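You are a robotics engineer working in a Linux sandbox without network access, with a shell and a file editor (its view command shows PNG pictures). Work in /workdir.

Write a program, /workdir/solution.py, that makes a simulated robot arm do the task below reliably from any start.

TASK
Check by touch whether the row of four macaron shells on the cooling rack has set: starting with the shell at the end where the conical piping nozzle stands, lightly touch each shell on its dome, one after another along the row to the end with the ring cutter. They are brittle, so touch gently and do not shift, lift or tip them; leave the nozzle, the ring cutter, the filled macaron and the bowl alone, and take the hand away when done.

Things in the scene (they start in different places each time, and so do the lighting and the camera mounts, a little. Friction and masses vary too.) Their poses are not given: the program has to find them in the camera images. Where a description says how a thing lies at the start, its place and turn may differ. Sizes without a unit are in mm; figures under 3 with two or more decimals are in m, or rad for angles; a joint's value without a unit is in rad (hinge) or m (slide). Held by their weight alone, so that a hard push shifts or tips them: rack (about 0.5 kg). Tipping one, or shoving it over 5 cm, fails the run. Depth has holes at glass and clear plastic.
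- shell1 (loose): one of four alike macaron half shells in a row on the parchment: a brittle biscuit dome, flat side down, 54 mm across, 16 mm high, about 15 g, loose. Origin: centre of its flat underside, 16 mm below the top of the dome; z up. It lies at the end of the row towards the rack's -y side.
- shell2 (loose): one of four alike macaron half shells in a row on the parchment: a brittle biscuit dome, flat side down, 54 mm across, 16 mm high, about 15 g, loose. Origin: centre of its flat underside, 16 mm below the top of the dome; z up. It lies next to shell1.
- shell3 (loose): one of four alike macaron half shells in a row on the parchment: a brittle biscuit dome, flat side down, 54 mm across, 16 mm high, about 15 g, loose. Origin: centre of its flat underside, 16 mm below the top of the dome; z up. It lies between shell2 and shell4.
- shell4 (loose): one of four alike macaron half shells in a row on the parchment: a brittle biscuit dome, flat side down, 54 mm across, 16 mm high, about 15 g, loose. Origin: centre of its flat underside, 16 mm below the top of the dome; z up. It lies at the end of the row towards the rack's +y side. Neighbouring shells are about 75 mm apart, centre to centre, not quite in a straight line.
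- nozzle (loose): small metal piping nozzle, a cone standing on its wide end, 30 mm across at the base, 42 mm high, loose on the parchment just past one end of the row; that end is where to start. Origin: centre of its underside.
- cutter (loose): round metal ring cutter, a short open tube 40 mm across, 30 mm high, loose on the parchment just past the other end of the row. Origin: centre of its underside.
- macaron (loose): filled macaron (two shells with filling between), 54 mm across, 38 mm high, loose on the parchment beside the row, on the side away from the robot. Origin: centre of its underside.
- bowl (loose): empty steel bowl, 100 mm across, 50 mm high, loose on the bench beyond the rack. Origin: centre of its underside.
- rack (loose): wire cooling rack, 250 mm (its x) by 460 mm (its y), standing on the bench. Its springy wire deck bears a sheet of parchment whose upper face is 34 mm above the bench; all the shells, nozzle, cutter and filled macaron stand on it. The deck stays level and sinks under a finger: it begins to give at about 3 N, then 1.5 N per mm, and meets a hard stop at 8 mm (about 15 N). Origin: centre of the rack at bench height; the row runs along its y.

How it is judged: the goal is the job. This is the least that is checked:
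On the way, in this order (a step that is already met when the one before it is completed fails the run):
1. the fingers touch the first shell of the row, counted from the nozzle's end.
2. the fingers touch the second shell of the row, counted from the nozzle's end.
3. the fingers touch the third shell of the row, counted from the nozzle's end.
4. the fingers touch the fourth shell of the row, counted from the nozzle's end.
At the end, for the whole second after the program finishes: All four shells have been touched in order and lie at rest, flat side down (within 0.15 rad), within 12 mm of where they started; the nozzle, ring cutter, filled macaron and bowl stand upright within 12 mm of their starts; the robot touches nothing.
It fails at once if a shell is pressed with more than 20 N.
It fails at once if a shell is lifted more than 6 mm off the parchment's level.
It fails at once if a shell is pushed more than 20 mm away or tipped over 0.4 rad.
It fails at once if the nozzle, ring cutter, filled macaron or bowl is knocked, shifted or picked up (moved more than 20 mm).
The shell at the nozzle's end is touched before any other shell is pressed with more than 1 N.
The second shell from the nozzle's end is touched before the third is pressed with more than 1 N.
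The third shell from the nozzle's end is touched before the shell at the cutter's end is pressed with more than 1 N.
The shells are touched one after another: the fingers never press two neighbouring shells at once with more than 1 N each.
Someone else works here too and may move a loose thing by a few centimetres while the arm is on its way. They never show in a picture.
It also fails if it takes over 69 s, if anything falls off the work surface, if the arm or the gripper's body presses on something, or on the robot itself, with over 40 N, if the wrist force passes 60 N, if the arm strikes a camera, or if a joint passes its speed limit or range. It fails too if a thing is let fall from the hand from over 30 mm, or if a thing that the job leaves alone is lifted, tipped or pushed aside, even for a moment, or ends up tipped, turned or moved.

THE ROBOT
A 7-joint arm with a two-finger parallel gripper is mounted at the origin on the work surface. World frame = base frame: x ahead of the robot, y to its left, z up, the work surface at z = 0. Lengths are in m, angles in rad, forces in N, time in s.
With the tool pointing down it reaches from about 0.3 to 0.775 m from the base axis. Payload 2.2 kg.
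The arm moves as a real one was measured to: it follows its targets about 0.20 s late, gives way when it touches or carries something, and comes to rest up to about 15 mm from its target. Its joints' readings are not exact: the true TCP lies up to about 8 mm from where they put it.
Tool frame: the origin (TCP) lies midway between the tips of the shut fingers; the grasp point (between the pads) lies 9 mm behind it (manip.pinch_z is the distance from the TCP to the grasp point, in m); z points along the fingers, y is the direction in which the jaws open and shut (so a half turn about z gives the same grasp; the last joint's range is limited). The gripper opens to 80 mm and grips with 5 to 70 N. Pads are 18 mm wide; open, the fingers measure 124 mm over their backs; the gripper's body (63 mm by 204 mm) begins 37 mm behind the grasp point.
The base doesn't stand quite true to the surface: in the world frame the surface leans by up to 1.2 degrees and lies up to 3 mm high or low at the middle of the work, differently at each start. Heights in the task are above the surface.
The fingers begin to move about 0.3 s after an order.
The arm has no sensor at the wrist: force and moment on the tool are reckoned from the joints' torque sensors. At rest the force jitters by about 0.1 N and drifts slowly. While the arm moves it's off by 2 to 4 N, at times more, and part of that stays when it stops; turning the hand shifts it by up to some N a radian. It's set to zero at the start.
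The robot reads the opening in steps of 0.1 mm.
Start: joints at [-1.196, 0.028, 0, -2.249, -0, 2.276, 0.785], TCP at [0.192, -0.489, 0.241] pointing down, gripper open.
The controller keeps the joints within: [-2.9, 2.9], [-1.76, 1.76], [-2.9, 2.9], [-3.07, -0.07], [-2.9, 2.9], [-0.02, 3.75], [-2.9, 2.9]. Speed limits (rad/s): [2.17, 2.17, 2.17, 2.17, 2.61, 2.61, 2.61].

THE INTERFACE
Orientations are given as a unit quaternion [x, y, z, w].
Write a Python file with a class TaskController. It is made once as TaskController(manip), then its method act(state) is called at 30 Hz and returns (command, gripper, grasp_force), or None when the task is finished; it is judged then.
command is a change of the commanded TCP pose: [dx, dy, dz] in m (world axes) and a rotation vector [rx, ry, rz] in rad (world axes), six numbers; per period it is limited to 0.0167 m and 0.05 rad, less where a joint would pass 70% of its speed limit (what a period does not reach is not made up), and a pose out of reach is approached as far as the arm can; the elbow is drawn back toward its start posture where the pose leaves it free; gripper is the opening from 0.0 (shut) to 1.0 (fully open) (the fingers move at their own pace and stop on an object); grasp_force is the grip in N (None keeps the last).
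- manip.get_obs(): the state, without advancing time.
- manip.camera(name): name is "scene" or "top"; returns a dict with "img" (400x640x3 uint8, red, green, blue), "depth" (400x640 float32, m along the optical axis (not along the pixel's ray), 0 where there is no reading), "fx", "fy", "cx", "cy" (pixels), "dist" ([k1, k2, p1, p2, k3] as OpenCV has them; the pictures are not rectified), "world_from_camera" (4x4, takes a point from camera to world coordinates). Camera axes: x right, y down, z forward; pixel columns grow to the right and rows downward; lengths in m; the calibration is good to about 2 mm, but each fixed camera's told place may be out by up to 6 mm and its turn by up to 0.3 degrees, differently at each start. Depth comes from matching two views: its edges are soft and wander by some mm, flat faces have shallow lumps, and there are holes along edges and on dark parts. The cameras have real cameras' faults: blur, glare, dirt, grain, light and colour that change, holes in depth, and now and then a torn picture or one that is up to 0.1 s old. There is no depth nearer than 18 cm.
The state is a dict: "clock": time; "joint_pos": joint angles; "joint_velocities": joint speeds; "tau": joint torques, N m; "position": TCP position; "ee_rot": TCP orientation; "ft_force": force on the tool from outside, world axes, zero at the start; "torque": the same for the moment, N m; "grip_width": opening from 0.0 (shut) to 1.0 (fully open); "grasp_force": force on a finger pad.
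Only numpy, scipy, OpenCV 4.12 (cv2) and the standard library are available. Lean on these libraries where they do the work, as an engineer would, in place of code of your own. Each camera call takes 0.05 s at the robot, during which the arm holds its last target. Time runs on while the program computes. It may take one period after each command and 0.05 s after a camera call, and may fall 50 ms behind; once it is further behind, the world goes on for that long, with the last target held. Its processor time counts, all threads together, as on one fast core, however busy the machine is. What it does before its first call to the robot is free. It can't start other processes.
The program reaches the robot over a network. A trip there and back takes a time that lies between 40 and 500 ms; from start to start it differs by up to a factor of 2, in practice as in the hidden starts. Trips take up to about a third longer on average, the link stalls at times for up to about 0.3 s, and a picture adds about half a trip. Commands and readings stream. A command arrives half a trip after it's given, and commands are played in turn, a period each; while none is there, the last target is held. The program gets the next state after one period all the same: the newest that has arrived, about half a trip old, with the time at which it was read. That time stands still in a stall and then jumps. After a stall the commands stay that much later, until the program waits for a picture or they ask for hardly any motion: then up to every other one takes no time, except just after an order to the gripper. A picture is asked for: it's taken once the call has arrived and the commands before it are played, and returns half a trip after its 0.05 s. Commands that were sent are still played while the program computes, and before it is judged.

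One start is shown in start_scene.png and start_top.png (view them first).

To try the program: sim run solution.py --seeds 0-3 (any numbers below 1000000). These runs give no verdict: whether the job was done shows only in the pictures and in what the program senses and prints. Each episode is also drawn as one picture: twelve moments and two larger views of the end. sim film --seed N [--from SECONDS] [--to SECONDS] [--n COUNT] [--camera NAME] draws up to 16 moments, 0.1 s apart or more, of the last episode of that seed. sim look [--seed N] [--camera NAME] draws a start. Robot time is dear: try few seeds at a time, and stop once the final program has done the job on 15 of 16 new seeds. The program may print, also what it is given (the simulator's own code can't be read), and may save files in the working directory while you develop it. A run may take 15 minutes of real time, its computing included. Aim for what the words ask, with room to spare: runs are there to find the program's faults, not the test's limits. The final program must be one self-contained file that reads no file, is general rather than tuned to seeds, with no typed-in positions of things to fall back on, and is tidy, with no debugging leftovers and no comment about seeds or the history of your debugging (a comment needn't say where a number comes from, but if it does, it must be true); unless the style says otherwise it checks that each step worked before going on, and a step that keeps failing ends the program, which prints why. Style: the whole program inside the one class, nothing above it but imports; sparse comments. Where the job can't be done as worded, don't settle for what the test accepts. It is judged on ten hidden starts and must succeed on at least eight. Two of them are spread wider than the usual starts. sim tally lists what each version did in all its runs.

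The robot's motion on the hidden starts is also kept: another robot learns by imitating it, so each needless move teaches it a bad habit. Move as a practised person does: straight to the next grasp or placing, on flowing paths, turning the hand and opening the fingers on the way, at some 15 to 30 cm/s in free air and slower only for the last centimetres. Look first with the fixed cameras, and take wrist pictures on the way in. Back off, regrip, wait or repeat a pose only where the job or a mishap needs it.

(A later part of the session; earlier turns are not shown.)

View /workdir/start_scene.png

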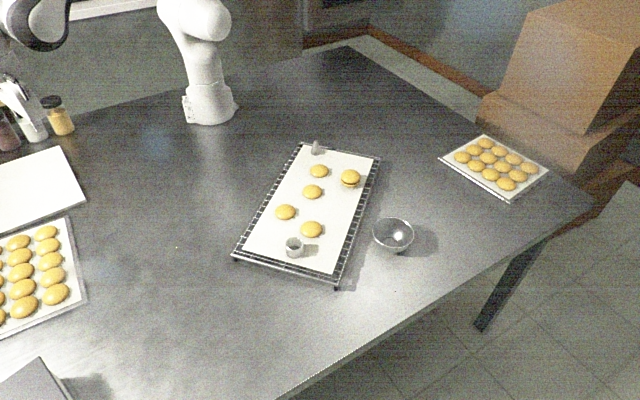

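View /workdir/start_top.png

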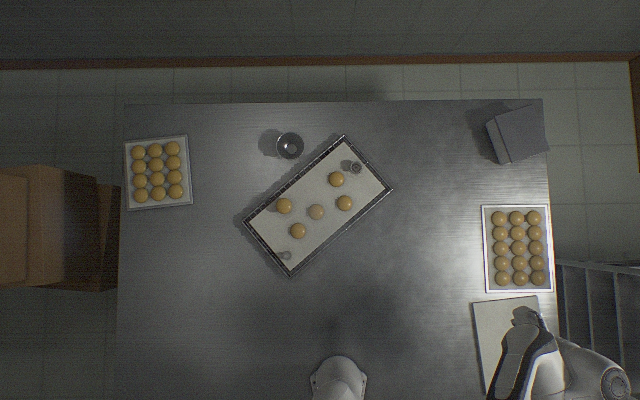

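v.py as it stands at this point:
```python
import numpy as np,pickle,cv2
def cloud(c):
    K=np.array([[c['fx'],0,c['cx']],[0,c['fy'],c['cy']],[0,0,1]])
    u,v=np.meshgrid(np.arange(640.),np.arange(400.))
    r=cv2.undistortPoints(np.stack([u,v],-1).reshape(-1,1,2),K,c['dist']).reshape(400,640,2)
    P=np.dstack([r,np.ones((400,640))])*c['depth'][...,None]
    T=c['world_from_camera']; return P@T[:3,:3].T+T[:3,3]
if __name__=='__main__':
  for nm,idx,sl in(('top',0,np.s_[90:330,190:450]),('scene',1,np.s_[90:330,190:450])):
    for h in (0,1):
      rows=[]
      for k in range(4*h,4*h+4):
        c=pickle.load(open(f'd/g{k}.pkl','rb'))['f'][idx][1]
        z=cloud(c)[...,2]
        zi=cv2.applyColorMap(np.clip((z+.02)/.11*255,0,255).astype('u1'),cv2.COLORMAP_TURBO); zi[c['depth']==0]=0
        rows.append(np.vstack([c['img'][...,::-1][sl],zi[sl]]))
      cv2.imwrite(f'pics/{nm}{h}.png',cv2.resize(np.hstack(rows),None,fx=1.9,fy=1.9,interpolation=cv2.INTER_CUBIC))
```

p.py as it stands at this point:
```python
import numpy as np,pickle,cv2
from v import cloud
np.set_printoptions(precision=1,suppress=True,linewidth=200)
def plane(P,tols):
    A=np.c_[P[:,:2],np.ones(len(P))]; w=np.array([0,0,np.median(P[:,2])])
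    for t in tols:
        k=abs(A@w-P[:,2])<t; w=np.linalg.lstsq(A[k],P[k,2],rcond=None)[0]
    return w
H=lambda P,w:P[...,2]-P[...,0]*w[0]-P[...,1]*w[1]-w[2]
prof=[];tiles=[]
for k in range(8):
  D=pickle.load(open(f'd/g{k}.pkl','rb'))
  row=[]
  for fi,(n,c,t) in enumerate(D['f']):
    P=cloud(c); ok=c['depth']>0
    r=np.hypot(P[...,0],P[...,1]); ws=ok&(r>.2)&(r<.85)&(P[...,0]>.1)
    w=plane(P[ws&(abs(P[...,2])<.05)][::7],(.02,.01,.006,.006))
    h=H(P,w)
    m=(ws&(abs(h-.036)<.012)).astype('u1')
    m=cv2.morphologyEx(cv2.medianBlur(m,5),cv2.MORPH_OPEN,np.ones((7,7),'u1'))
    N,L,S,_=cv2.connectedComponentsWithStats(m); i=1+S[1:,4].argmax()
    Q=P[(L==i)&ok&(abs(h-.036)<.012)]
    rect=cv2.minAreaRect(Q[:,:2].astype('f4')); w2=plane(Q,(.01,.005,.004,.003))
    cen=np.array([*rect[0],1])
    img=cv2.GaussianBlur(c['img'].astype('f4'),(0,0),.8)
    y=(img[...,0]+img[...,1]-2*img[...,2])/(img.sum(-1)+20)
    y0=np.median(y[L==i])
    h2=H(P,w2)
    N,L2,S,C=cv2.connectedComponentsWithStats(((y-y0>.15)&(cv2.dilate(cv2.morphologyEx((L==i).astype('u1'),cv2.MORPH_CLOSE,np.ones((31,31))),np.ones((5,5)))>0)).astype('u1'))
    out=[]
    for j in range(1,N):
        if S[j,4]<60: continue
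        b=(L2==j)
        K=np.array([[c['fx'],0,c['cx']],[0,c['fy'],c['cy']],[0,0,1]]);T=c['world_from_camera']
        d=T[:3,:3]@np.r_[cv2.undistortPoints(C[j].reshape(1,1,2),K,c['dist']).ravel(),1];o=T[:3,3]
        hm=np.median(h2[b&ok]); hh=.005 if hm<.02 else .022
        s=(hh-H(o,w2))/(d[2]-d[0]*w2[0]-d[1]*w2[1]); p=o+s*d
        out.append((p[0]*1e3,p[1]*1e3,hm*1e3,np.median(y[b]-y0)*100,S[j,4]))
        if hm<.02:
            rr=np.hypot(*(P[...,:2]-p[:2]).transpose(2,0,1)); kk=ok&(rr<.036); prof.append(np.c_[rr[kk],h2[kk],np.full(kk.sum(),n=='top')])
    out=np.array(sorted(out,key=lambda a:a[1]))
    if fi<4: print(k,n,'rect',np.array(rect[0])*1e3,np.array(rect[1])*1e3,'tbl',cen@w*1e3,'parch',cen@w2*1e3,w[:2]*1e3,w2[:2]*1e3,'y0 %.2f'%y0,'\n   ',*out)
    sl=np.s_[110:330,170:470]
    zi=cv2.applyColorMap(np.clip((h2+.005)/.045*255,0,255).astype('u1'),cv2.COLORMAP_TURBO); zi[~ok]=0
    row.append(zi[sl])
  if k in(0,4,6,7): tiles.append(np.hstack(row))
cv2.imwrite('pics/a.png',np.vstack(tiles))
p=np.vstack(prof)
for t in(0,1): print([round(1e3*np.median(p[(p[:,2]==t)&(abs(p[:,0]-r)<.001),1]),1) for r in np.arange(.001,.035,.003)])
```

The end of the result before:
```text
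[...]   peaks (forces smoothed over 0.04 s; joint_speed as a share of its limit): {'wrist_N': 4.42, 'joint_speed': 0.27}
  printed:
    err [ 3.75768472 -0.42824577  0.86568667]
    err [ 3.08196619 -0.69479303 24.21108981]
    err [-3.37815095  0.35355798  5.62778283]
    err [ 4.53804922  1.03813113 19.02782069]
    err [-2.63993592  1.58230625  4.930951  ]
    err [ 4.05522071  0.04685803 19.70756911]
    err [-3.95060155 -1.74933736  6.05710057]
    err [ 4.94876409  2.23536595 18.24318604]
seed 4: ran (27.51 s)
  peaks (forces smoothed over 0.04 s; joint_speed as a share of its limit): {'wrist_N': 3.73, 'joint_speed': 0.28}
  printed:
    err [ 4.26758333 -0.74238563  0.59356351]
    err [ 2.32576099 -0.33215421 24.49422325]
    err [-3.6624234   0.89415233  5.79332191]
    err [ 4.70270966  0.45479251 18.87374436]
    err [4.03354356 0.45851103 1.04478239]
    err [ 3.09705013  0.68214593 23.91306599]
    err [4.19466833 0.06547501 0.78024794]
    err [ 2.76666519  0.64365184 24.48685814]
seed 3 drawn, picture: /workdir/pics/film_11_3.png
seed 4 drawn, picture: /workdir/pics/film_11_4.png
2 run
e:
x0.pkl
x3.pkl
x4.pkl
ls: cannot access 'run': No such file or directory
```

```bash
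cd /workdir; cat > plot.py <<'E'
import numpy as np,cv2
def plot(t,panels,fn,W=1900,Hh=230):
    ims=[]
    for name,ys in panels:
        im=np.full((Hh,W,3),255,'u1'); a=np.array(ys); lo,hi=np.nanmin(a),np.nanmax(a)+1e-9
        X=lambda x:((x-t[0])/(t[-1]-t[0])*(W-60)+55); Y=lambda y:Hh-10-(y-lo)/(hi-lo)*(Hh-20)
        st=10**np.floor(np.log10((hi-lo)/2)); st*=2 if (hi-lo)/st>10 else 1
        for g in np.arange(np.ceil(lo/st)*st,hi,st):
            cv2.line(im,(50,int(Y(g))),(W,int(Y(g))),(220,)*3); cv2.putText(im,'%g'%round(g,3),(0,int(Y(g))+4),0,.4,(0,0,0))
        for g in range(int(t[0])+1,int(t[-1])+1):
            cv2.line(im,(int(X(g)),0),(int(X(g)),Hh),(220,)*3); cv2.putText(im,str(g),(int(X(g)),Hh-2),0,.4,(0,0,0))
        for y,c in zip(ys,[(0,0,220),(0,150,0),(220,0,0),(0,0,0)]): cv2.polylines(im,[np.c_[X(t),Y(y)].astype('i4')],0,c,1,cv2.LINE_AA)
        cv2.putText(im,name,(60,14),0,.5,(0,0,0)); ims.append(im)
    cv2.imwrite(fn,np.vstack(ims))
E
cat > a.py <<'E'
import pickle,numpy as np,cv2
from plot import plot
from v import cloud
rows=[]
for k in(0,3,4):
    L,pics=pickle.load(open(f'e/x{k}.pkl','rb')); L=np.array(L)
    plot(L[:,0],[('z',[np.minimum(L[:,4],.11)*1e3,np.minimum(L[:,7],.11)*1e3]),('err',list(np.clip(L[:,5:8]-L[:,2:5],-.015,.015).T*1e3)),('F',list(L[:,8:11].T)),('ph',[L[:,1]%10])],f'pics/l{k}.png')
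    a=[];b=[]
    for n,c,st,ph in pics:
        if n=='scene' and ph in(2,3,5,22,23,25):
            T=np.linalg.inv(c['world_from_camera']);p=T[:3,:3]@st['position']+T[:3,3]
            u,v=int(p[0]/p[2]*c['fx']+c['cx']),int(p[1]/p[2]*c['fy']+c['cy']); sl=np.s_[v-55:v+35,u-50:u+50]
            z=cloud(c)[...,2]; zi=cv2.applyColorMap(np.clip((z-.02)/.14*255,0,255).astype('u1'),cv2.COLORMAP_TURBO); zi[c['depth']==0]=0
            im=c['img'][...,::-1].copy(); im[v,u]=(0,0,255)
            a.append(np.vstack([im[sl],zi[sl]]))
    rows.append(np.hstack(a))
cv2.imwrite('pics/a.png',cv2.resize(np.vstack(rows),None,fx=3,fy=3,interpolation=cv2.INTER_NEAREST))
E
python3 a.py
```

View /workdir/pics/a.png

View /workdir/pics/l0.png

View /workdir/pics/l4.png

View /workdir/pics/film_9_0.png

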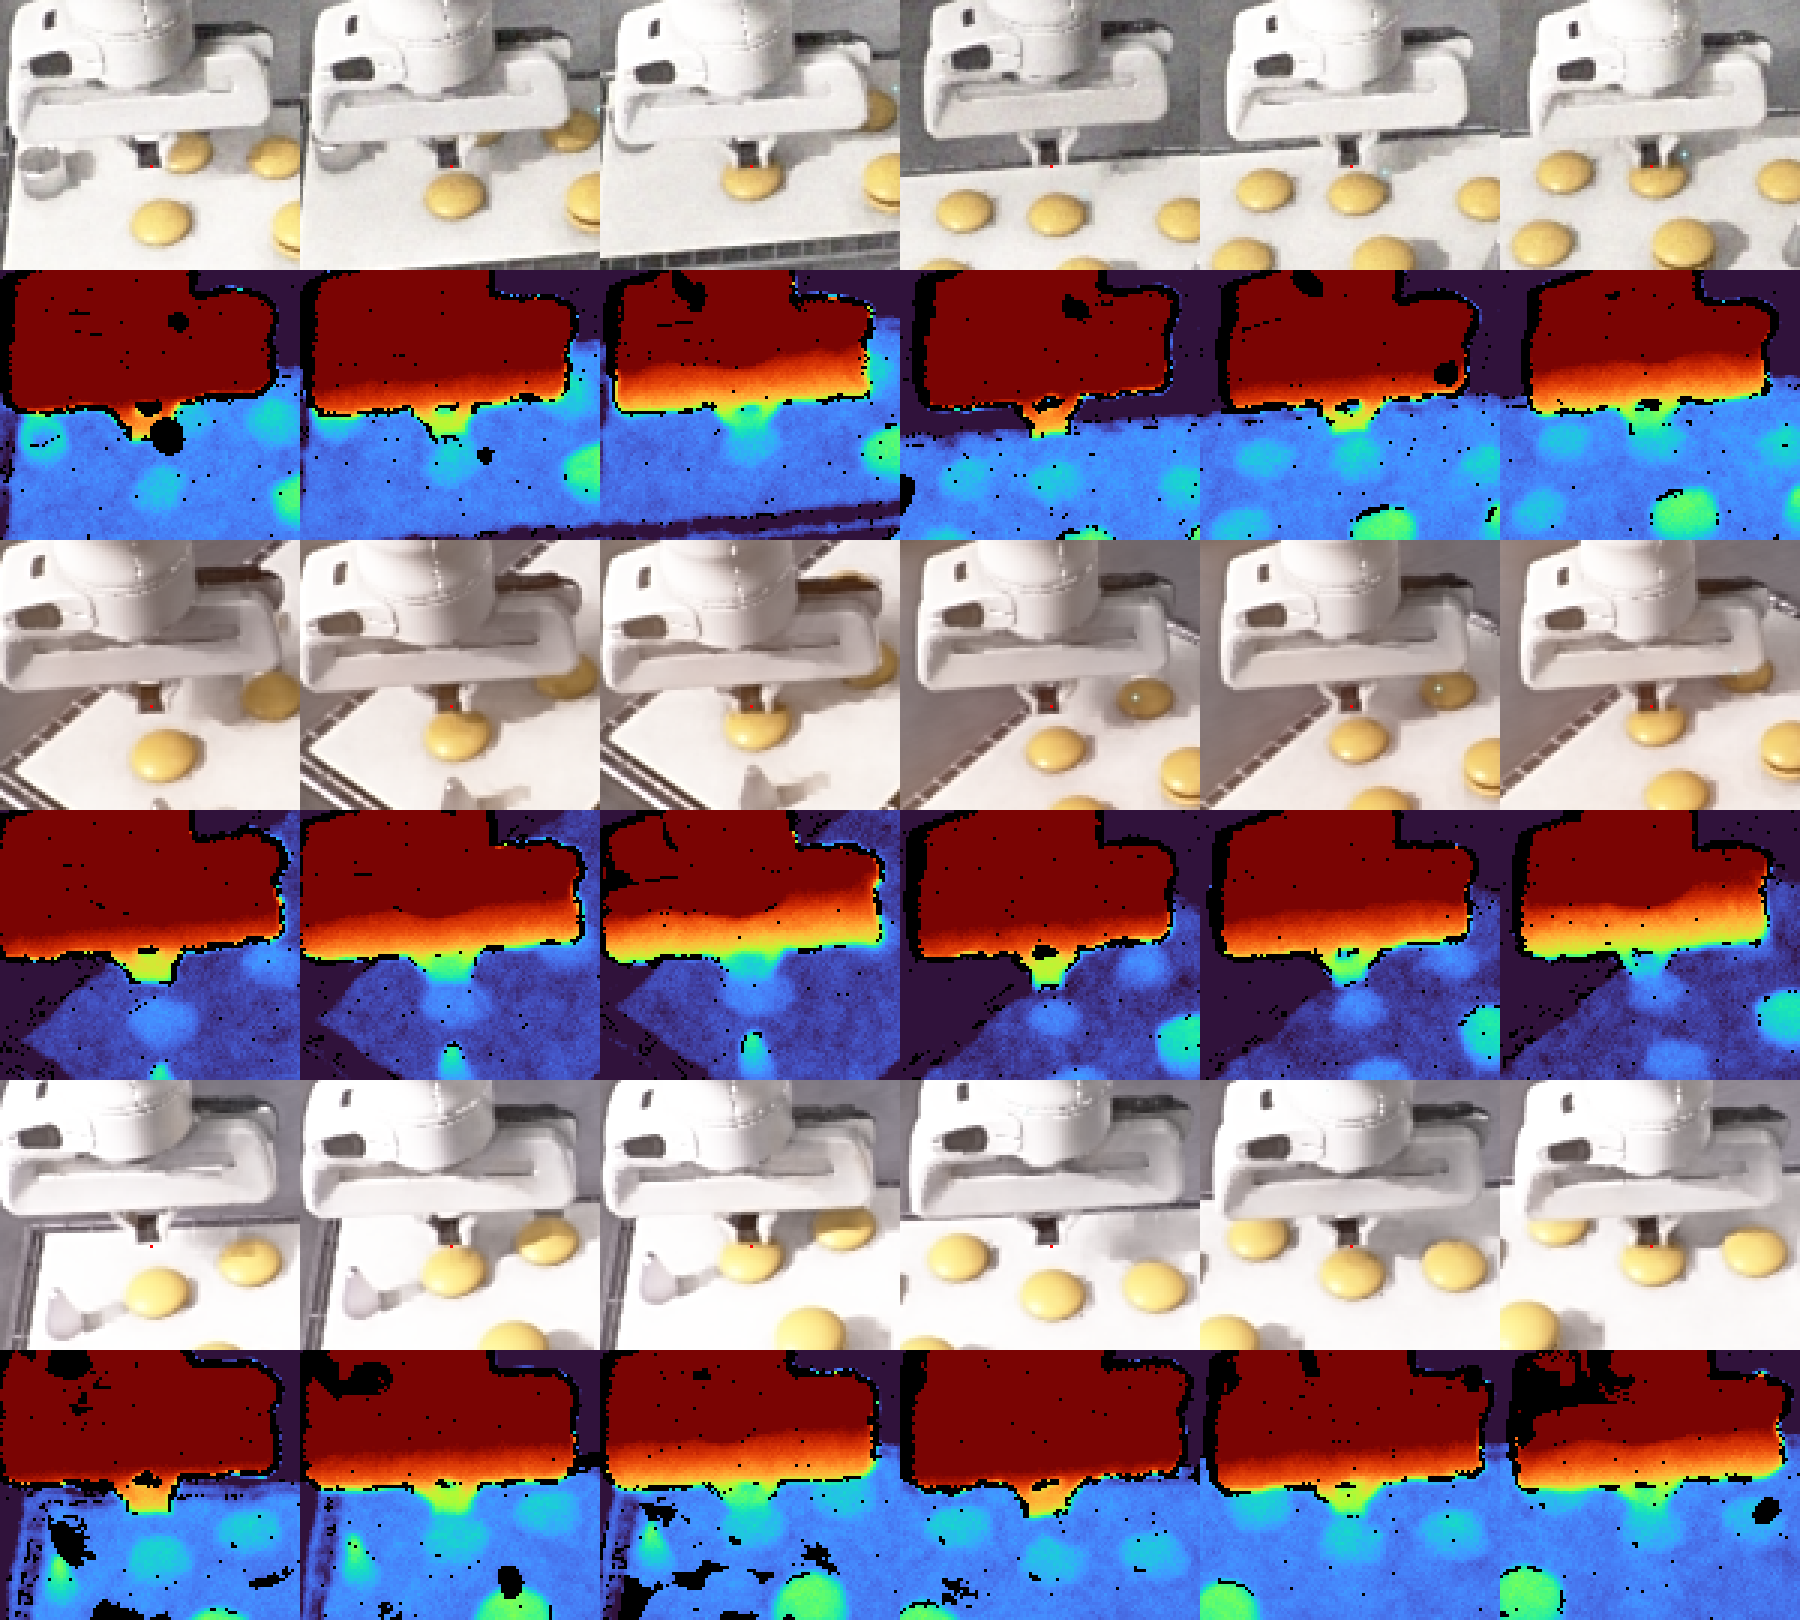

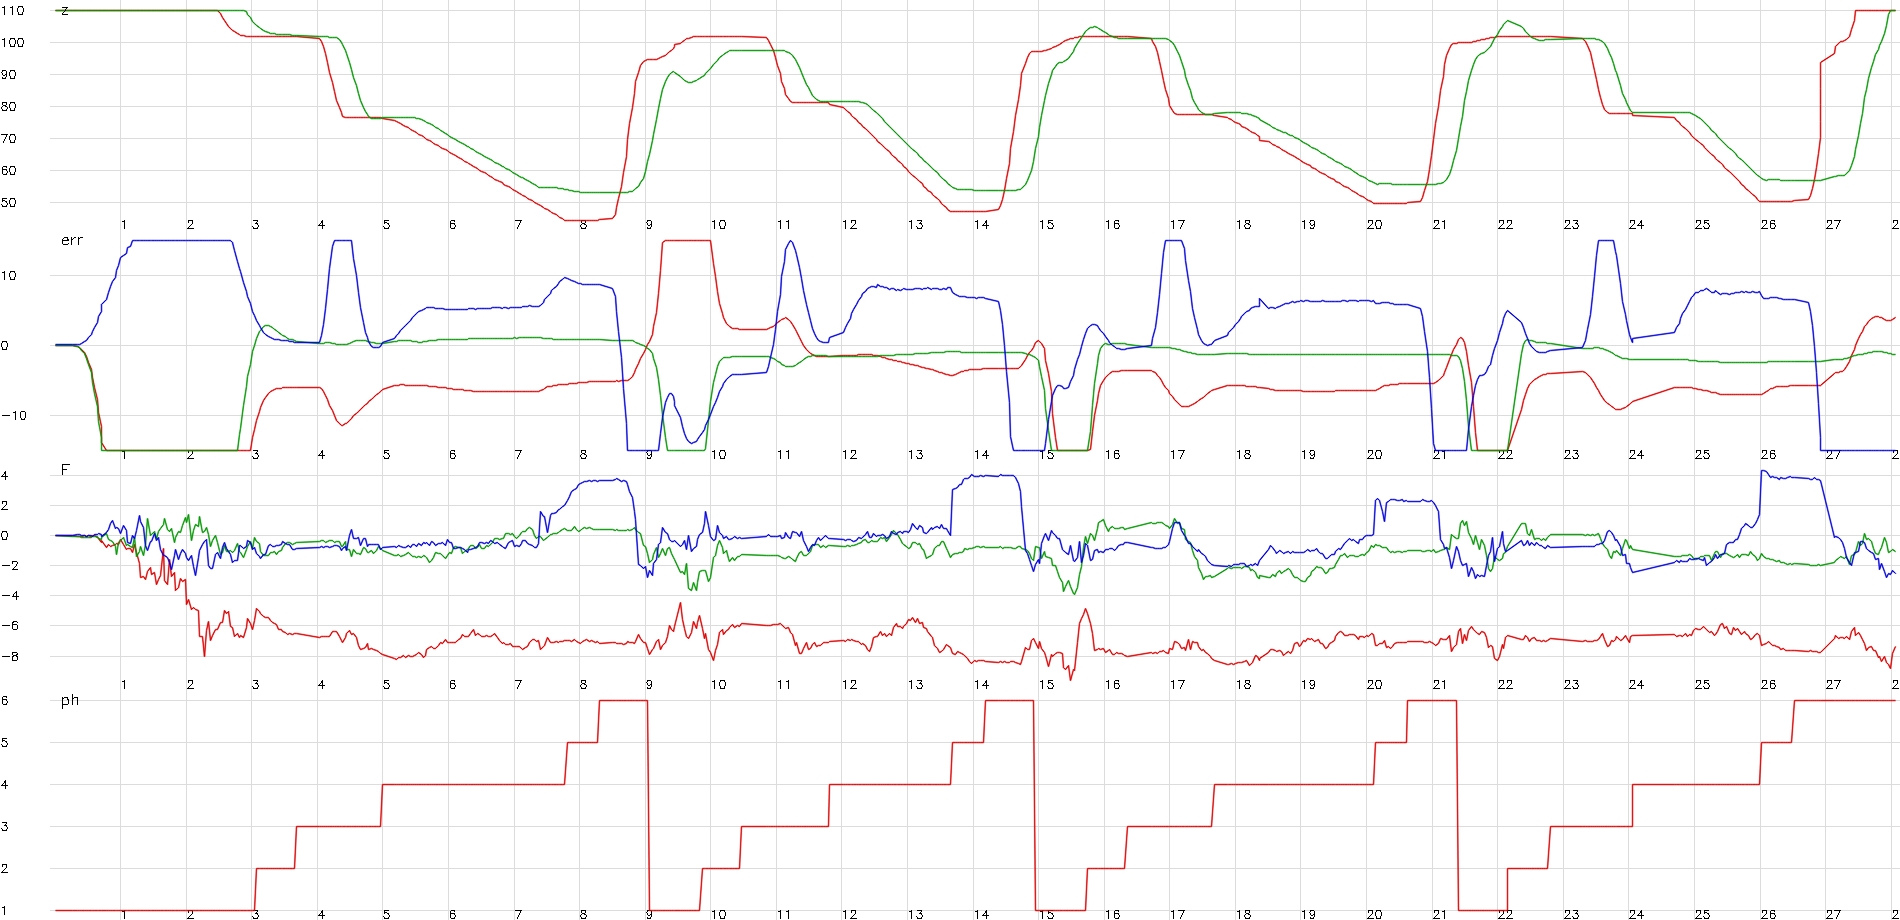

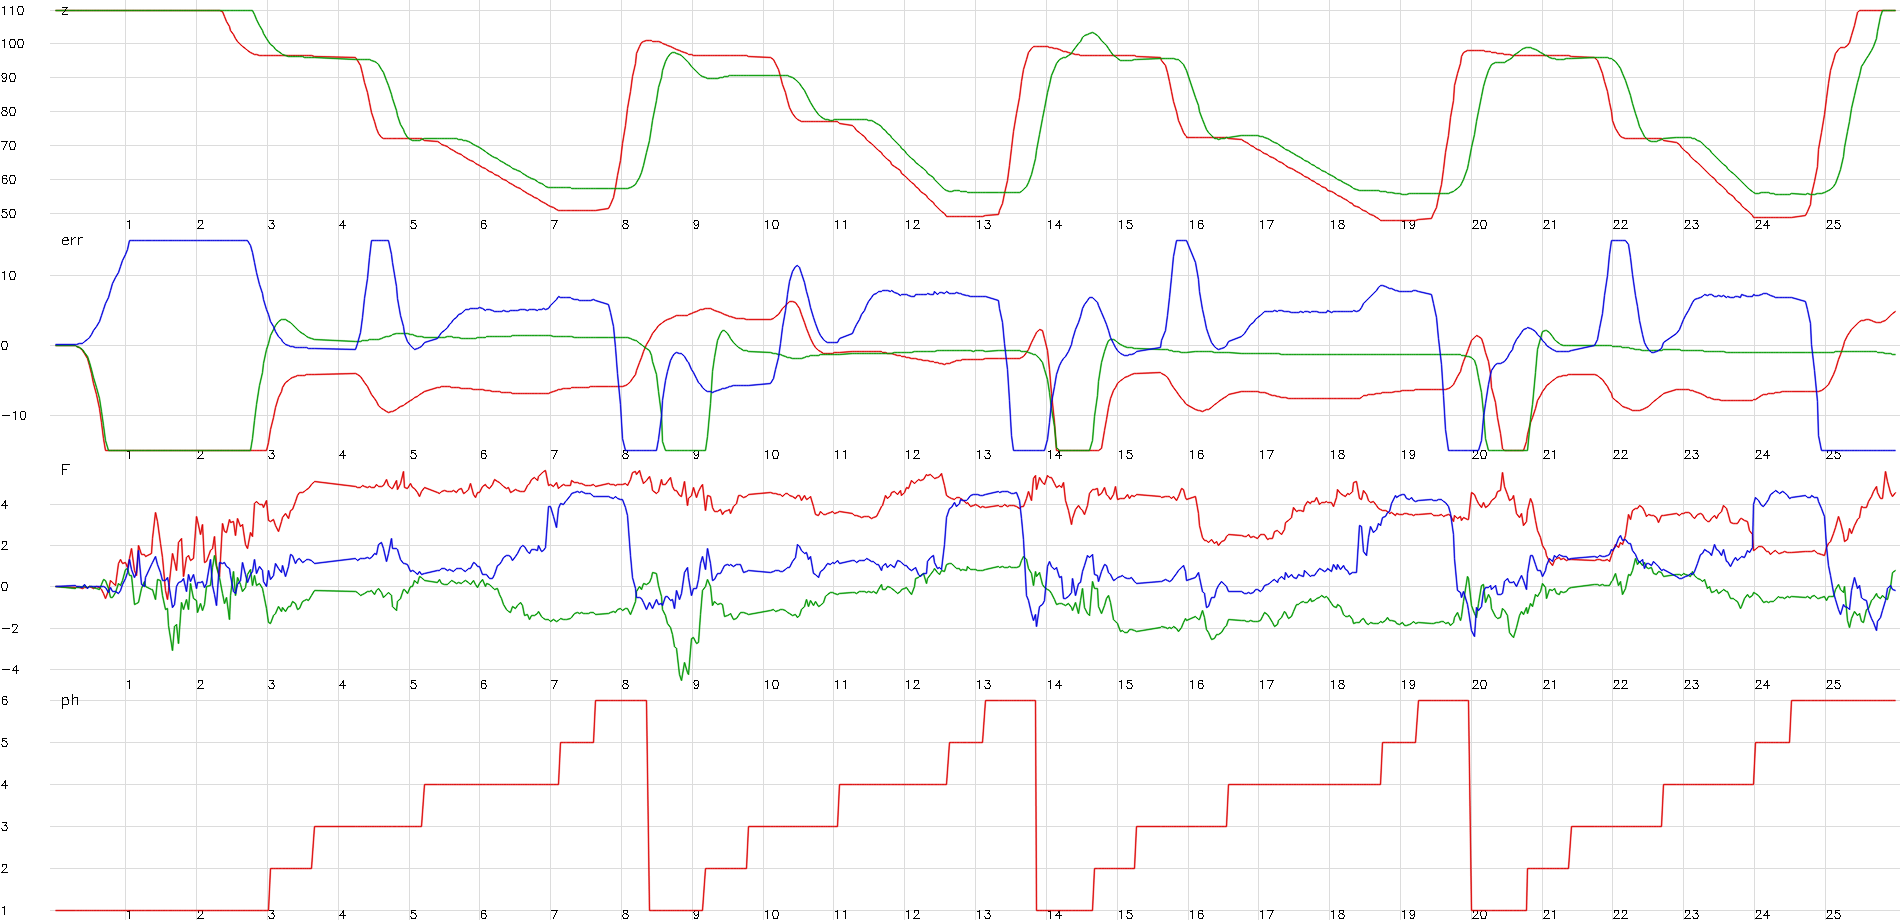

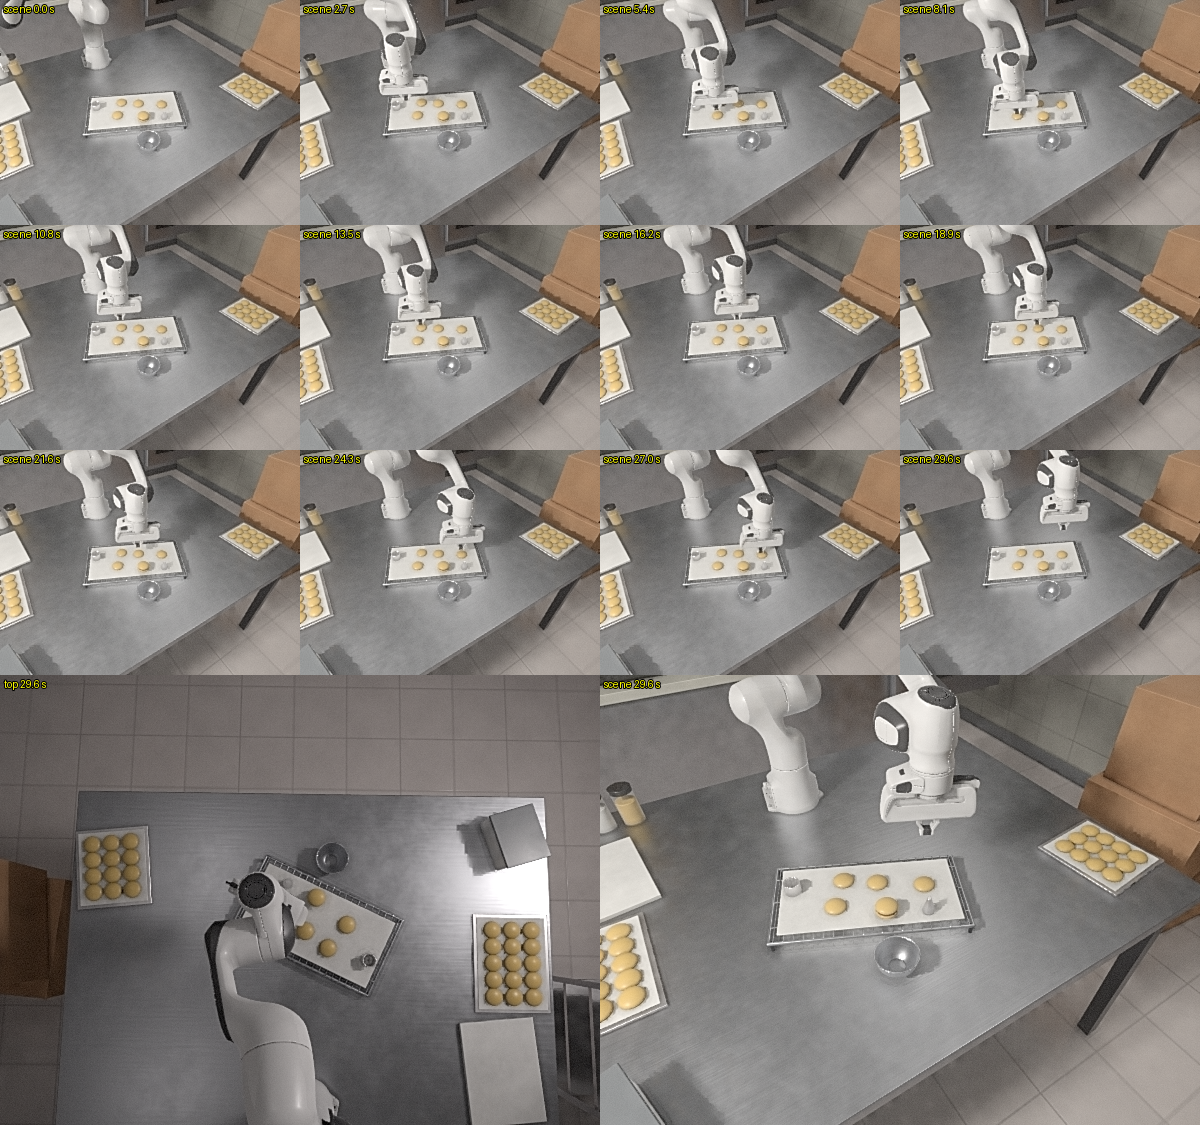

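```bash
cd /workdir; cat > solution.py <<'E'
from types import SimpleNamespace

import cv2
import numpy as np
from scipy.optimize import linear_sum_assignment
from scipy.spatial.transform import Rotation


class TaskController:
    """Touches the four shells with shut fingertips, from the nozzle's end to the cutter's."""

    DT = 1 / 30
    UP = np.array([0.0, 0.0, 1.0])

    DECK_HEIGHT = 0.034
    SHELL_RADIUS = 0.027
    SHELL_HEIGHT = 0.016

    CELL = 0.0015               # the rack is mapped from above on a grid of this pitch
    MAP_SIZE = (270, 410)       # cells across and along the rack
    MAP_HEIGHT = 0.002          # at this level a dome's outline is centred on it in a slant view

    TRAVEL_SPEED = 0.28
    HOP_SPEED = 0.20
    ACCELERATION = 0.8
    TOUCH_SPEED = 0.018
    HOVER = 0.035               # above a dome; the nozzle's tip is 0.026 above it
    SAG = 0.005                 # on the way down, the arm stays this far short of its target's reach
    TOUCH_FORCE = 2.0
    STOP_FORCE = 6.0
    TRIES = 3

    class Failure(Exception):
        pass

    def __init__(self, manip):
        self.manip = manip
        self.state = None
        self.target = None
        self.rays = {}
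        self.scene = None
        self.shells = None
        self.height_error = None
        self.steps = self.run()

    def act(self, state):
        self.state = state
        command = next(self.steps, None)
        if command is None:
            return None
        self.target = self.target + command[:3]
        return command, 0.0, 20.0

    # ---- the job

    def run(self):
        self.target = np.array(self.state["position"], float)
        try:
            self.survey()
            yield from self.approach()
            for index in range(4):
                yield from self.check_shell(index)
        except self.Failure as failure:
            print("Stopped:", failure)
            if self.shells is not None:
                yield from self.withdraw()
            return
        touched = self.shells.copy()
        yield from self.withdraw()
        seen = self.track()
        shift = np.linalg.norm(self.shells - touched, axis=1).max()
        print(f"Touched all four shells; {seen.sum()} in view afterwards, "
              f"the largest shift {shift * 1000:.0f} mm.")

    def check_shell(self, index):
        for attempt in range(self.TRIES):
            if index or attempt:
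                yield from self.hop(index, self.HOVER * (1 + attempt))
            if not self.sight(index):
                problem = "it cannot be seen"
                continue
            dome = self.dome(index)
            if not (yield from self.descend(dome)):
                problem = "the fingers felt nothing"
                continue
            error = self.state["position"][2] - dome[2]
            if abs(error) > (0.014 if self.height_error is None else 0.008):
                problem = f"the fingers stopped {error * 1000:+.0f} mm from the dome's height"
                continue
            if np.linalg.norm(self.under_fingers(index) - self.state["position"][:2]) > 0.016:
                problem = "it is not under the fingers"
                continue
            self.height_error = (self.height_error or 0.0) + error
            return
        raise self.Failure(f"shell {index + 1} from the nozzle was not touched: {problem}")

    # ---- motion

    def dome(self, index):
        xy = self.shells[index]
        z = self.deck @ np.r_[xy, 1] + self.SHELL_HEIGHT + (self.height_error or 0.0)
        return np.r_[xy, z]

    def above(self, point, height):
        return point + np.r_[self.SAG * point[:2] / np.linalg.norm(point[:2]), height]

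    def approach(self):
        """Go to the first shell, turning the hand's narrow side to the scene camera's line of sight."""
        sight = self.scene.eye[:2] - self.shells.mean(0)
        pose = Rotation.from_euler("xz", [np.pi, np.arctan2(sight[1], sight[0])])
        turn = (pose * Rotation.from_quat(self.state["ee_rot"]).inv()).as_rotvec()
        end = self.above(self.dome(0), self.HOVER + 0.015)
        midway = np.r_[(self.target[:2] + end[:2]) / 2, self.target[2]]
        yield from self.glide(midway, end + 0.11 * self.UP, end, self.TRAVEL_SPEED, turn)

    def hop(self, index, height):
        end = self.above(self.dome(index), height)
        crest = max(self.dome(index)[2] + 0.07, end[2])
        yield from self.glide(np.r_[self.target[:2], crest], np.r_[end[:2], crest], end, self.HOP_SPEED)

    def withdraw(self):
        back = np.r_[-self.target[:2] / np.linalg.norm(self.target[:2]), 0]
        end = self.target + 0.17 * self.UP + 0.08 * back
        yield from self.glide(self.target + 0.08 * self.UP, end - 0.04 * (self.UP + back), end,
                              self.TRAVEL_SPEED)

    def glide(self, first, second, end, speed, turn=np.zeros(3)):
        """Follow a cubic Bezier curve from the present target, from rest to rest."""
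        u = np.linspace(0, 1, 200)[:, None]
        curve = ((1 - u) ** 3 * self.target + 3 * u * (1 - u) ** 2 * first
                 + 3 * u ** 2 * (1 - u) * second + u ** 3 * end)
        arc = np.r_[0, np.cumsum(np.linalg.norm(np.diff(curve, axis=0), axis=1))]
        ramp = np.hanning(int(1.4 * speed / self.ACCELERATION / self.DT) + 2)[1:-1]
        pace = np.convolve(np.ones(int(arc[-1] / speed / self.DT) + 1), ramp)
        pace /= pace.sum()
        for share, done in zip(pace, np.cumsum(pace)):
            point = np.array([np.interp(done * arc[-1], arc, axis) for axis in curve.T])
            yield np.r_[point - self.target, share * turn]

    def descend(self, dome):
        """Come down on the dome, slowly at the last; True once the fingers are stopped by something."""
        doubt = 0.010 if self.height_error is None else 0.004
        aim = self.above(dome, 0)[:2]
        if np.linalg.norm(aim - self.target[:2]) > 0.008:
            end = np.r_[aim, self.target[2]]
            yield from self.glide(self.target, end, end, self.HOP_SPEED)
        start = self.target[2]
        history, speed, stale = [], 0.0, 0
        while self.target[2] > dome[2] - 0.035:
            position, clock = self.state["position"], self.state["clock"]
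            stale = stale + 1 if history and clock <= history[-1][0] else 0
            if not stale:
                history.append((clock, position[2], self.state["ft_force"][2]))
                if self.in_contact(np.array(history), dome[2]):
                    return True
            if position[2] < dome[2] - doubt - 0.008:
                break
            if stale > 3:
                yield np.zeros(6)
                continue
            # Once the arm has caught up, its sideways error is steered out until just before contact.
            if dome[2] + doubt / 2 < position[2] < start - 0.003:
                aim = aim + 1.8 * self.DT * (dome[:2] - position[:2])
            wanted = self.TOUCH_SPEED + 6.0 * max(self.target[2] - dome[2] - doubt - 0.002, 0)
            speed = min(wanted, speed + self.ACCELERATION * self.DT, 0.10)
            yield np.r_[0.4 * (aim - self.target[:2]), -speed * self.DT, 0, 0, 0]
        return False

    def in_contact(self, history, dome_height):
        """The force reading wanders, so contact is a step in it while the descent comes to a halt."""
        clock, height, force = history.T
        if force[-1] - np.median(force) > self.STOP_FORCE:
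            return True
        before = (height > height[-1] + 0.002) & (height < height[-1] + 0.009)
        if height[-1] > dome_height + 0.016 or not before.any():
            return False
        step = force[-3:].min() - np.median(force[before])
        sinking = (np.interp(clock[-1] - 0.13, clock, height) - height[-1]) / 0.13
        return step > self.TOUCH_FORCE and sinking < 0.5 * self.TOUCH_SPEED

    # ---- vision

    def survey(self):
        """Find the row with both cameras and put it in order from the nozzle's end."""
        for _ in range(2 * self.TRIES):
            views = [self.find_rack(name) for name in ("top", "scene")]
            if any(view is None for view in views):
                problem = "the rack is not to be seen"
                continue
            top, scene = views
            whole = [view for view in views if len(view.shells) == 4]
            if not whole:
                problem = "no picture shows four shells"
                continue
            rows, columns = self.pair(top.shells, scene.shells, 0.025)
            gaps = top.shells[rows] - scene.shells[columns]
            if len(gaps) < 3 or np.ptp(gaps, axis=0).max() > 0.008:
                problem = "the cameras disagree about the shells"
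                continue
            vote = (top.nozzle_vote * top.axes[:, 1] + scene.nozzle_vote * scene.axes[:, 1]) @ top.axes[:, 1]
            if abs(vote) < 1.5:
                problem = "the nozzle cannot be told from the cutter"
                continue
            # The cameras' mounting errors are independent, so their mean is taken.
            scene.offset = np.median(gaps, axis=0) / 2
            top.offset = -scene.offset
            shells = whole[0].shells + whole[0].offset
            self.shells = shells[np.argsort(-vote * shells @ top.axes[:, 1])]
            self.deck = (top.deck + scene.deck) / 2
            self.scene = scene
            return
        raise self.Failure(problem)

    def sight(self, index):
        """Find a shell afresh; a new place counts only when a second picture confirms it."""
        for _ in range(self.TRIES + 1):
            last = self.shells[index].copy()
            if self.track()[index] and np.linalg.norm(self.shells[index] - last) < 0.005:
                return True
        return False

    def under_fingers(self, index):
        """Where the shell is seen during the touch."""
        aimed = self.shells[index].copy()
        if not self.sight(index):
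            return np.full(2, np.inf)
        seen = self.shells[index].copy()
        if np.linalg.norm(seen - aimed) < 0.005:
            self.shells[index] = aimed
        return seen

    def track(self):
        """Update the shells from a scene picture; returns which of them were seen."""
        picture = self.rectify(self.scene, self.manip.camera("scene"))
        found = self.find_shells(self.scene, picture) + self.scene.offset
        rows, columns = self.pair(self.shells, found, 0.065)
        self.shells[rows] = found[columns]
        return np.isin(np.arange(4), rows)

    @staticmethod
    def pair(known, found, reach):
        distance = np.linalg.norm(known[:, None] - found[None], axis=2)
        rows, columns = linear_sum_assignment(np.minimum(distance, reach) ** 2)
        near = distance[rows, columns] < reach
        return rows[near], columns[near]

    @staticmethod
    def lens(shot):
        matrix = np.array([[shot["fx"], 0, shot["cx"]], [0, shot["fy"], shot["cy"]], [0, 0, 1]])
        return matrix, np.asarray(shot["dist"], float)

    def cloud(self, name, shot):
        """World points of every other pixel."""
        depth = shot["depth"][::2, ::2]
        pose = np.asarray(shot["world_from_camera"])
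        if name not in self.rays:
            pixels = 2.0 * np.dstack(np.indices(depth.shape)[::-1]).reshape(-1, 1, 2)
            rays = cv2.undistortPoints(pixels, *self.lens(shot)).reshape(*depth.shape, 2)
            self.rays[name] = np.dstack([rays, np.ones(depth.shape)]) @ pose[:3, :3].T
        return self.rays[name] * depth[..., None] + pose[:3, 3]

    def find_rack(self, name):
        """One camera's view of the rack: its plane and axes, the shells, and a vote on the nozzle's end."""
        shot = self.manip.camera(name)
        points = self.cloud(name, shot)
        x, y, z = points.transpose(2, 0, 1)
        reach = np.hypot(x, y)
        workspace = (x > 0.1) & (reach > 0.2) & (reach < 0.95)
        bench = points[workspace & (np.abs(z) < 0.05)][::5]
        if len(bench) < 100:
            return None
        basis, plane = np.c_[bench[:, :2], np.ones(len(bench))], np.array([0, 0, np.median(bench[:, 2])])
        for tolerance in (0.02, 0.01, 0.006, 0.006):
            flat = np.abs(basis @ plane - bench[:, 2]) < tolerance
            plane = np.linalg.lstsq(basis[flat], bench[flat, 2], rcond=None)[0]
        height = z - plane[0] * x - plane[1] * y - plane[2]

        level = workspace & (np.abs(height - self.DECK_HEIGHT) < 0.008)
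        raised = workspace & (height > self.DECK_HEIGHT - 0.008) & (height < 0.085)
        solid = cv2.morphologyEx(cv2.medianBlur(raised.astype(np.uint8), 3), cv2.MORPH_OPEN,
                                 np.ones((4, 4), np.uint8))
        count, labels = cv2.connectedComponents(solid)
        if count < 2:
            return None
        sheet = level & (labels == 1 + np.bincount(labels[level], minlength=count)[1:].argmax())
        if sheet.sum() < 300:
            return None
        centre, sides, angle = cv2.minAreaRect(points[sheet][:, :2].astype(np.float32))
        if not (0.17 < min(sides) < 0.31 and 0.35 < max(sides) < 0.52):
            return None
        angle = np.radians(angle + (90 if sides[0] > sides[1] else 0))

        pose = np.asarray(shot["world_from_camera"])
        view = SimpleNamespace(
            eye=pose[:3, 3], centre=np.array(centre), macaron=None,
            axes=np.array([[np.cos(angle), -np.sin(angle)], [np.sin(angle), np.cos(angle)]]),
            deck=plane + np.median(height[sheet]) * self.UP)
        self.lay_grid(view, shot)
        picture = self.rectify(view, shot)
        view.shells = self.find_shells(view, picture)
        view.nozzle_vote = self.nozzle_vote(view, picture)
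        return view

    def lay_grid(self, view, shot):
        """Prepare the mapping of a camera's pictures onto the plane of the parchment."""
        view.corner = view.centre - view.axes @ np.array(self.MAP_SIZE) * self.CELL / 2
        flat = np.vstack([np.c_[view.axes * self.CELL, view.corner], self.UP])
        world = np.vstack([flat[:2], view.deck @ flat + self.MAP_HEIGHT * self.UP, self.UP])
        camera = (np.linalg.inv(shot["world_from_camera"]) @ world)[:3]
        view.maps = cv2.initUndistortRectifyMap(*self.lens(shot), np.linalg.inv(camera), np.eye(3),
                                                self.MAP_SIZE, cv2.CV_32FC1)
        view.cells = np.dstack(np.indices(self.MAP_SIZE[::-1])[::-1]).astype(np.float32)
        view.range = (view.cells @ camera[2, :2] + camera[2, 2]).astype(np.float32)
        view.eye_cell = (view.eye[:2] - view.corner) @ view.axes / self.CELL
        view.eye_height = view.eye[2] - view.deck @ np.r_[view.eye[:2], 1]
        view.on_rack = self.within(view.cells, (0.105, 0.21))

    def within(self, cells, half_size):
        return (np.abs(cells - np.array(self.MAP_SIZE) / 2) * self.CELL < half_size).all(-1)

    def rectify(self, view, shot):
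        """Per cell: how yellow it looks, and the height and true place of what is seen there."""
        red, green, blue = cv2.split(cv2.remap(shot["img"], *view.maps, cv2.INTER_LINEAR).astype(np.float32))
        chroma = cv2.GaussianBlur((red + green - 2 * blue) / (red + green + blue + 20), (0, 0), 1.2)
        chroma -= np.median(chroma[view.on_rack])
        share = cv2.remap(shot["depth"], *view.maps, cv2.INTER_NEAREST) / view.range
        share[share <= 0] = np.nan
        return SimpleNamespace(
            yellow=np.clip((chroma - 0.05) / 0.11, 0, 1),
            height=view.eye_height - share * (view.eye_height - self.MAP_HEIGHT),
            place=view.eye_cell + share[..., None] * (view.cells - view.eye_cell))

    def disc(self, radius, half=25):
        distance = np.hypot(*np.mgrid[-half:half + 1, -half:half + 1])
        return np.clip(radius / self.CELL - distance + 0.5, 0, 1).astype(np.float32)

    def macaron_outline(self, view, picture):
        """The cells covered by the filled macaron, which is as yellow as a shell but taller."""
        tall = (picture.yellow > 0.5) & (picture.height > 0.025) & (picture.height < 0.046)
        place = picture.place[tall]
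        if len(place) > 250:
            place = place[np.linalg.norm(place - np.median(place, axis=0), axis=1) * self.CELL < 0.035]
        if len(place) > 250:
            view.macaron = np.percentile(place, [3, 97], axis=0).mean(0)
        outline = np.zeros(tall.shape, np.uint8)
        if view.macaron is not None:
            crown = view.eye_cell + (view.macaron - view.eye_cell) / (1 - 0.026 / view.eye_height)
            ends = np.rint([view.macaron, crown]).astype(int).tolist()
            cv2.line(outline, *ends, 1, int(2 * (self.SHELL_RADIUS + 0.006) / self.CELL))
        return outline > 0

    def find_shells(self, view, picture):
        """Centres of yellow discs of a shell's size; what taller things hide counts neither way."""
        picture.macaron = self.macaron_outline(view, picture)
        tall = cv2.dilate((picture.height > 0.024).astype(np.uint8), np.ones((5, 5), np.uint8)) > 0
        tall &= (picture.yellow < 0.5) | (picture.height > 0.024)
        visible = ~(tall | picture.macaron)
        disc = self.disc(self.SHELL_RADIUS + 0.001)
        template = 2 * disc - self.disc(self.SHELL_RADIUS + 0.007)
        evidence = np.where(picture.yellow > 0.5, 1, 0.5) * (2 * picture.yellow - 1) * visible
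        score = cv2.filter2D(evidence.astype(np.float32), -1, template / disc.sum())
        cover = cv2.filter2D(picture.yellow * visible, -1, disc / disc.sum())
        score[cover < 0.3] = 0
        found = []
        while len(found) < 5:
            _, best, _, cell = cv2.minMaxLoc(score)
            if best < 0.3:
                break
            found.append(view.corner + view.axes @ np.array(cell) * self.CELL)
            cv2.circle(score, cell, int(0.048 / self.CELL), 0, -1)
        return np.array(found).reshape(-1, 2)

    def nozzle_vote(self, view, picture):
        """Positive if the nozzle (narrow, tall) is at the far end of the map and the cutter (wide, low) near."""
        yellow = cv2.dilate((picture.yellow > 0.5).astype(np.uint8), np.ones((7, 7), np.uint8)) > 0
        metal = ((picture.height > 0.008) & (picture.height < 0.055) & ~yellow & ~picture.macaron
                 & self.within(picture.place, (0.115, 0.235)))
        joined = cv2.morphologyEx(cv2.medianBlur(metal.astype(np.uint8), 3), cv2.MORPH_CLOSE,
                                  np.ones((7, 7), np.uint8))
        count, labels = cv2.connectedComponents(joined)
        along = (picture.place[..., 1] - self.MAP_SIZE[1] / 2) * self.CELL
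        vote = 0.0
        for end in (-1, 1):
            sizes = np.bincount(labels[metal & (end * along > 0.08)], minlength=count + 1)
            sizes[0] = 0
            if sizes.max() < 40:
                continue
            thing = metal & (labels == sizes.argmax())
            place, height = picture.place[thing], picture.height[thing]
            upper = place[height > np.median(height)]
            spread = np.median(np.linalg.norm(upper - upper.mean(0), axis=1)) * self.CELL
            vote += end * np.clip((0.011 - spread) / 0.004, -1, 1)
        return vote
E
cat > t.py <<'E'
import pickle,numpy as np,cv2,time,glob,sys
from solution import TaskController as T
np.set_printoptions(precision=1,suppress=True,linewidth=200)
class M:
    def __init__(s,fr): s.f={n:[c for m,c in fr if m==n] for n in('top','scene')}
    def camera(s,n): return s.f[n].pop(0)
for k in range(8):
    fr=[(n,c) for n,c,t in pickle.load(open(f'd/g{k}.pkl','rb'))['f']]
    c=T(M(fr))
    o=[]
    for i in range(3):
      for n in('top','scene'):
        t=time.process_time(); v=c.find_rack(n); t=time.process_time()-t
        a=v.axes[:,1]*np.sign(v.axes[1,1])
        o.append('%d %+.1f %.1fdeg %dms|'%(len(v.shells),v.nozzle_vote*np.sign(v.axes[1,1]),np.degrees(np.arctan2(a[0],a[1])),t*1e3))
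    print(*o)
    c=T(M(fr)); c.survey(); print(k,(c.shells*1e3).ravel(),c.scene.offset*1e3)
for k in(0,3,4):
    L,pics=pickle.load(open(f'e/x{k}.pkl','rb'))
    c=T(M([(p[0],p[1]) for p in pics])); c.survey(); s0=c.shells.copy()
    for p in pics[2:]:
        if p[0]=='scene':
            t=time.process_time();seen=c.track();t=time.process_time()-t
            print(p[3],np.where(seen[:,None],(c.shells-s0)*1e3,np.nan).ravel(),int(t*1e3))
E
OMP_NUM_THREADS=1 OPENCV_FOR_THREADS_NUM=1 python3 t.py
```

```text
4 -1.9 -22.8deg 50ms| 5 -2.0 -22.9deg 41ms| 4 -1.9 -22.4deg 33ms| 5 -2.0 -22.9deg 34ms| 4 -2.0 -22.6deg 34ms| 5 -2.0 -22.3deg 34ms|
0 [ 599.2 -160.6  588.5  -57.7  506.7  -33.5  489.7   65.1] [ 0.6 -2.4]
4 +1.8 25.1deg 40ms| 4 +2.0 25.6deg 39ms| 4 +2.0 24.9deg 34ms| 4 +2.0 24.8deg 34ms| 4 +2.0 25.1deg 35ms| 4 +1.9 25.7deg 34ms|
1 [ 572.9  108.2  506.9   13.2  457.6  -53.1  525.5 -109.8] [ 0.9 -0. ]
4 +2.0 9.2deg 39ms| 4 +1.7 8.3deg 36ms| 4 +2.0 9.5deg 30ms| 4 +1.9 8.8deg 31ms| 4 +2.0 8.7deg 30ms| 4 +1.7 10.0deg 30ms|
2 [544.1 138.1 509.1  54.1 614.3  18.7 512.1 -68. ] [ 2.9 -1.1]
4 -2.0 -8.0deg 45ms| 4 -2.0 -7.7deg 43ms| 4 -2.0 -7.3deg 32ms| 4 -1.9 -8.2deg 33ms| 4 -2.0 -7.7deg 32ms| 4 -2.0 -8.0deg 32ms|
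3 [625.1  27.7 691.1  64.3 573.3 126.5 621.  196.8] [-1.9  1.9]
4 -1.9 25.1deg 48ms| 4 -2.0 24.3deg 40ms| 4 -2.0 24.6deg 32ms| 4 -2.0 24.6deg 33ms| 4 -0.5 25.0deg 32ms| 4 -2.0 25.0deg 33ms|
4 [ 580.8 -156.1  586.8  -76.1  660.7  -27.9  693.1   48. ] [0.5 0.1]
4 +2.0 -4.0deg 46ms| 4 +1.8 -4.1deg 38ms| 4 +2.0 -3.3deg 31ms| 4 +2.0 -4.1deg 33ms| 4 +1.9 -3.9deg 32ms| 4 +1.9 -4.3deg 33ms|
5 [ 709.7  -30.6  649.7  -96.5  605.6 -195.9  647.5 -257.6] [0.7 0.4]
4 -2.0 -4.6deg 48ms| 4 -2.0 -3.5deg 41ms| 4 -2.0 -5.0deg 38ms| 4 -2.0 -3.7deg 42ms| 4 -1.9 -4.2deg 40ms| 4 -2.0 -4.2deg 40ms|
6 [601.5 -79.2 656.4   5.  651.6 102.4 665.6 189.3] [ 1.7 -3.1]
4 +2.0 0.3deg 50ms| 4 +2.0 0.9deg 46ms| 4 +2.0 0.1deg 40ms| 4 +1.7 -0.5deg 38ms| 4 +2.0 -0.9deg 37ms| 4 +2.0 0.1deg 39ms|
7 [ 482.5   75.5  540.6  -14.8  561.3  -94.4  491.9 -178.1] [1.  1.2]
2 [-0.3  0.5  0.3  0.4  1.8  1.5  0.6 -0.4] 19
3 [-0.9 -0.8  0.3  0.4  nan  nan -0.  -1.8] 19
5 [ 0.4 -1.5  2.3  1.1  nan  nan  4.7 -2.3] 20
12 [-0.3  0.5  0.3  0.4 -0.9 -0.6  3.4 -1.7] 20
13 [-0.3  0.5  0.3  0.4 -0.9 -0.6  3.4 -1.7] 19
15 [ 1.1 -0.1  1.6 -0.2  1.8 -1.8  4.7 -2.3] 19
22 [-0.3  0.5  0.3  0.4  1.8 -1.8  3.4 -1.7] 20
23 [-0.3  0.5  0.3  0.4  1.8 -1.8  3.4 -1.7] 20
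25 [-0.3  0.5  3.  -0.9  1.8 -1.8  3.4 -1.7] 20
32 [-0.3  0.5  1.6 -0.2  1.8 -1.8  3.4 -1.7] 20
33 [-0.3  0.5  1.6 -0.2  1.8 -1.8  3.4 -1.7] 19
35 [ 3.8 -1.4  1.6 -0.2  1.8 -1.8  4.7 -2.3] 20
2 [ 0.2  0.1  0.7 -1.3  nan  nan -0.1 -0.1] 21
3 [ 0.2  0.1  2.6 -2.1  nan  nan -0.1 -0.1] 19
5 [ 2.2 -0.7  3.4 -0.1  nan  nan -0.1 -0.1] 18
12 [1.6 0.7 0.1 0.1 nan nan nan nan] 17
13 [1.6 0.7 0.1 0.1 nan nan nan nan] 18
15 [ 2.2 -0.7  2.6 -2.1  nan  nan  nan  nan] 16
22 [ 1.6  0.7  2.1 -0.7 -1.3 -0.6 -0.1 -0.1] 17
23 [ 1.6  0.7  2.1 -0.7 -1.3 -0.6  0.5 -1.5] 18
25 [ 2.2 -0.7  2.1 -0.7  2.  -0.8  4.4 -3.1] 17
32 [ 2.2 -0.7  2.1 -0.7  0.6 -1.4 -0.1 -0.1] 18
33 [ 1.6  0.7  2.1 -0.7  0.6 -1.4 -0.1 -0.1] 18
35 [ 2.2 -0.7  2.1 -0.7  2.  -0.8  1.9 -0.9] 17
2 [ 0.5 -1.2 -2.  -0.5  0.  -0.6 -1.1 -0.2] 18
3 [-0.2  0.8 -0.6 -1.1  0.  -0.6 -1.1 -0.2] 18
5 [ 2.5 -0.4  0.7 -1.7  0.  -0.6 -1.1 -0.2] 18
12 [ 2.5 -0.4 -0.6 -1.1  0.  -0.6 -1.1 -0.2] 18
13 [ 2.5 -0.4 -0.6 -1.1  0.  -0.6 -1.1 -0.2] 17
15 [ 2.5 -0.4  1.3 -0.4  0.  -0.6 -1.1 -0.2] 17
22 [ 2.5 -0.4  1.3 -0.4  0.  -0.6 -1.1 -0.2] 17
23 [ 2.5 -0.4  2.1 -2.3 -1.3 -0.  -2.5  0.4] 17
25 [ 3.9 -1.1  2.7 -1.   1.4 -1.3 -1.1 -0.2] 17
32 [ 2.5 -0.4  1.3 -0.4  2.   0.1 -1.1 -0.2] 17
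33 [ 2.5 -0.4  1.3 -0.4  1.4 -1.3 -1.1 -0.2] 18
35 [ 2.5 -0.4  1.3 -0.4  1.4 -1.3  2.3 -0. ] 17
```

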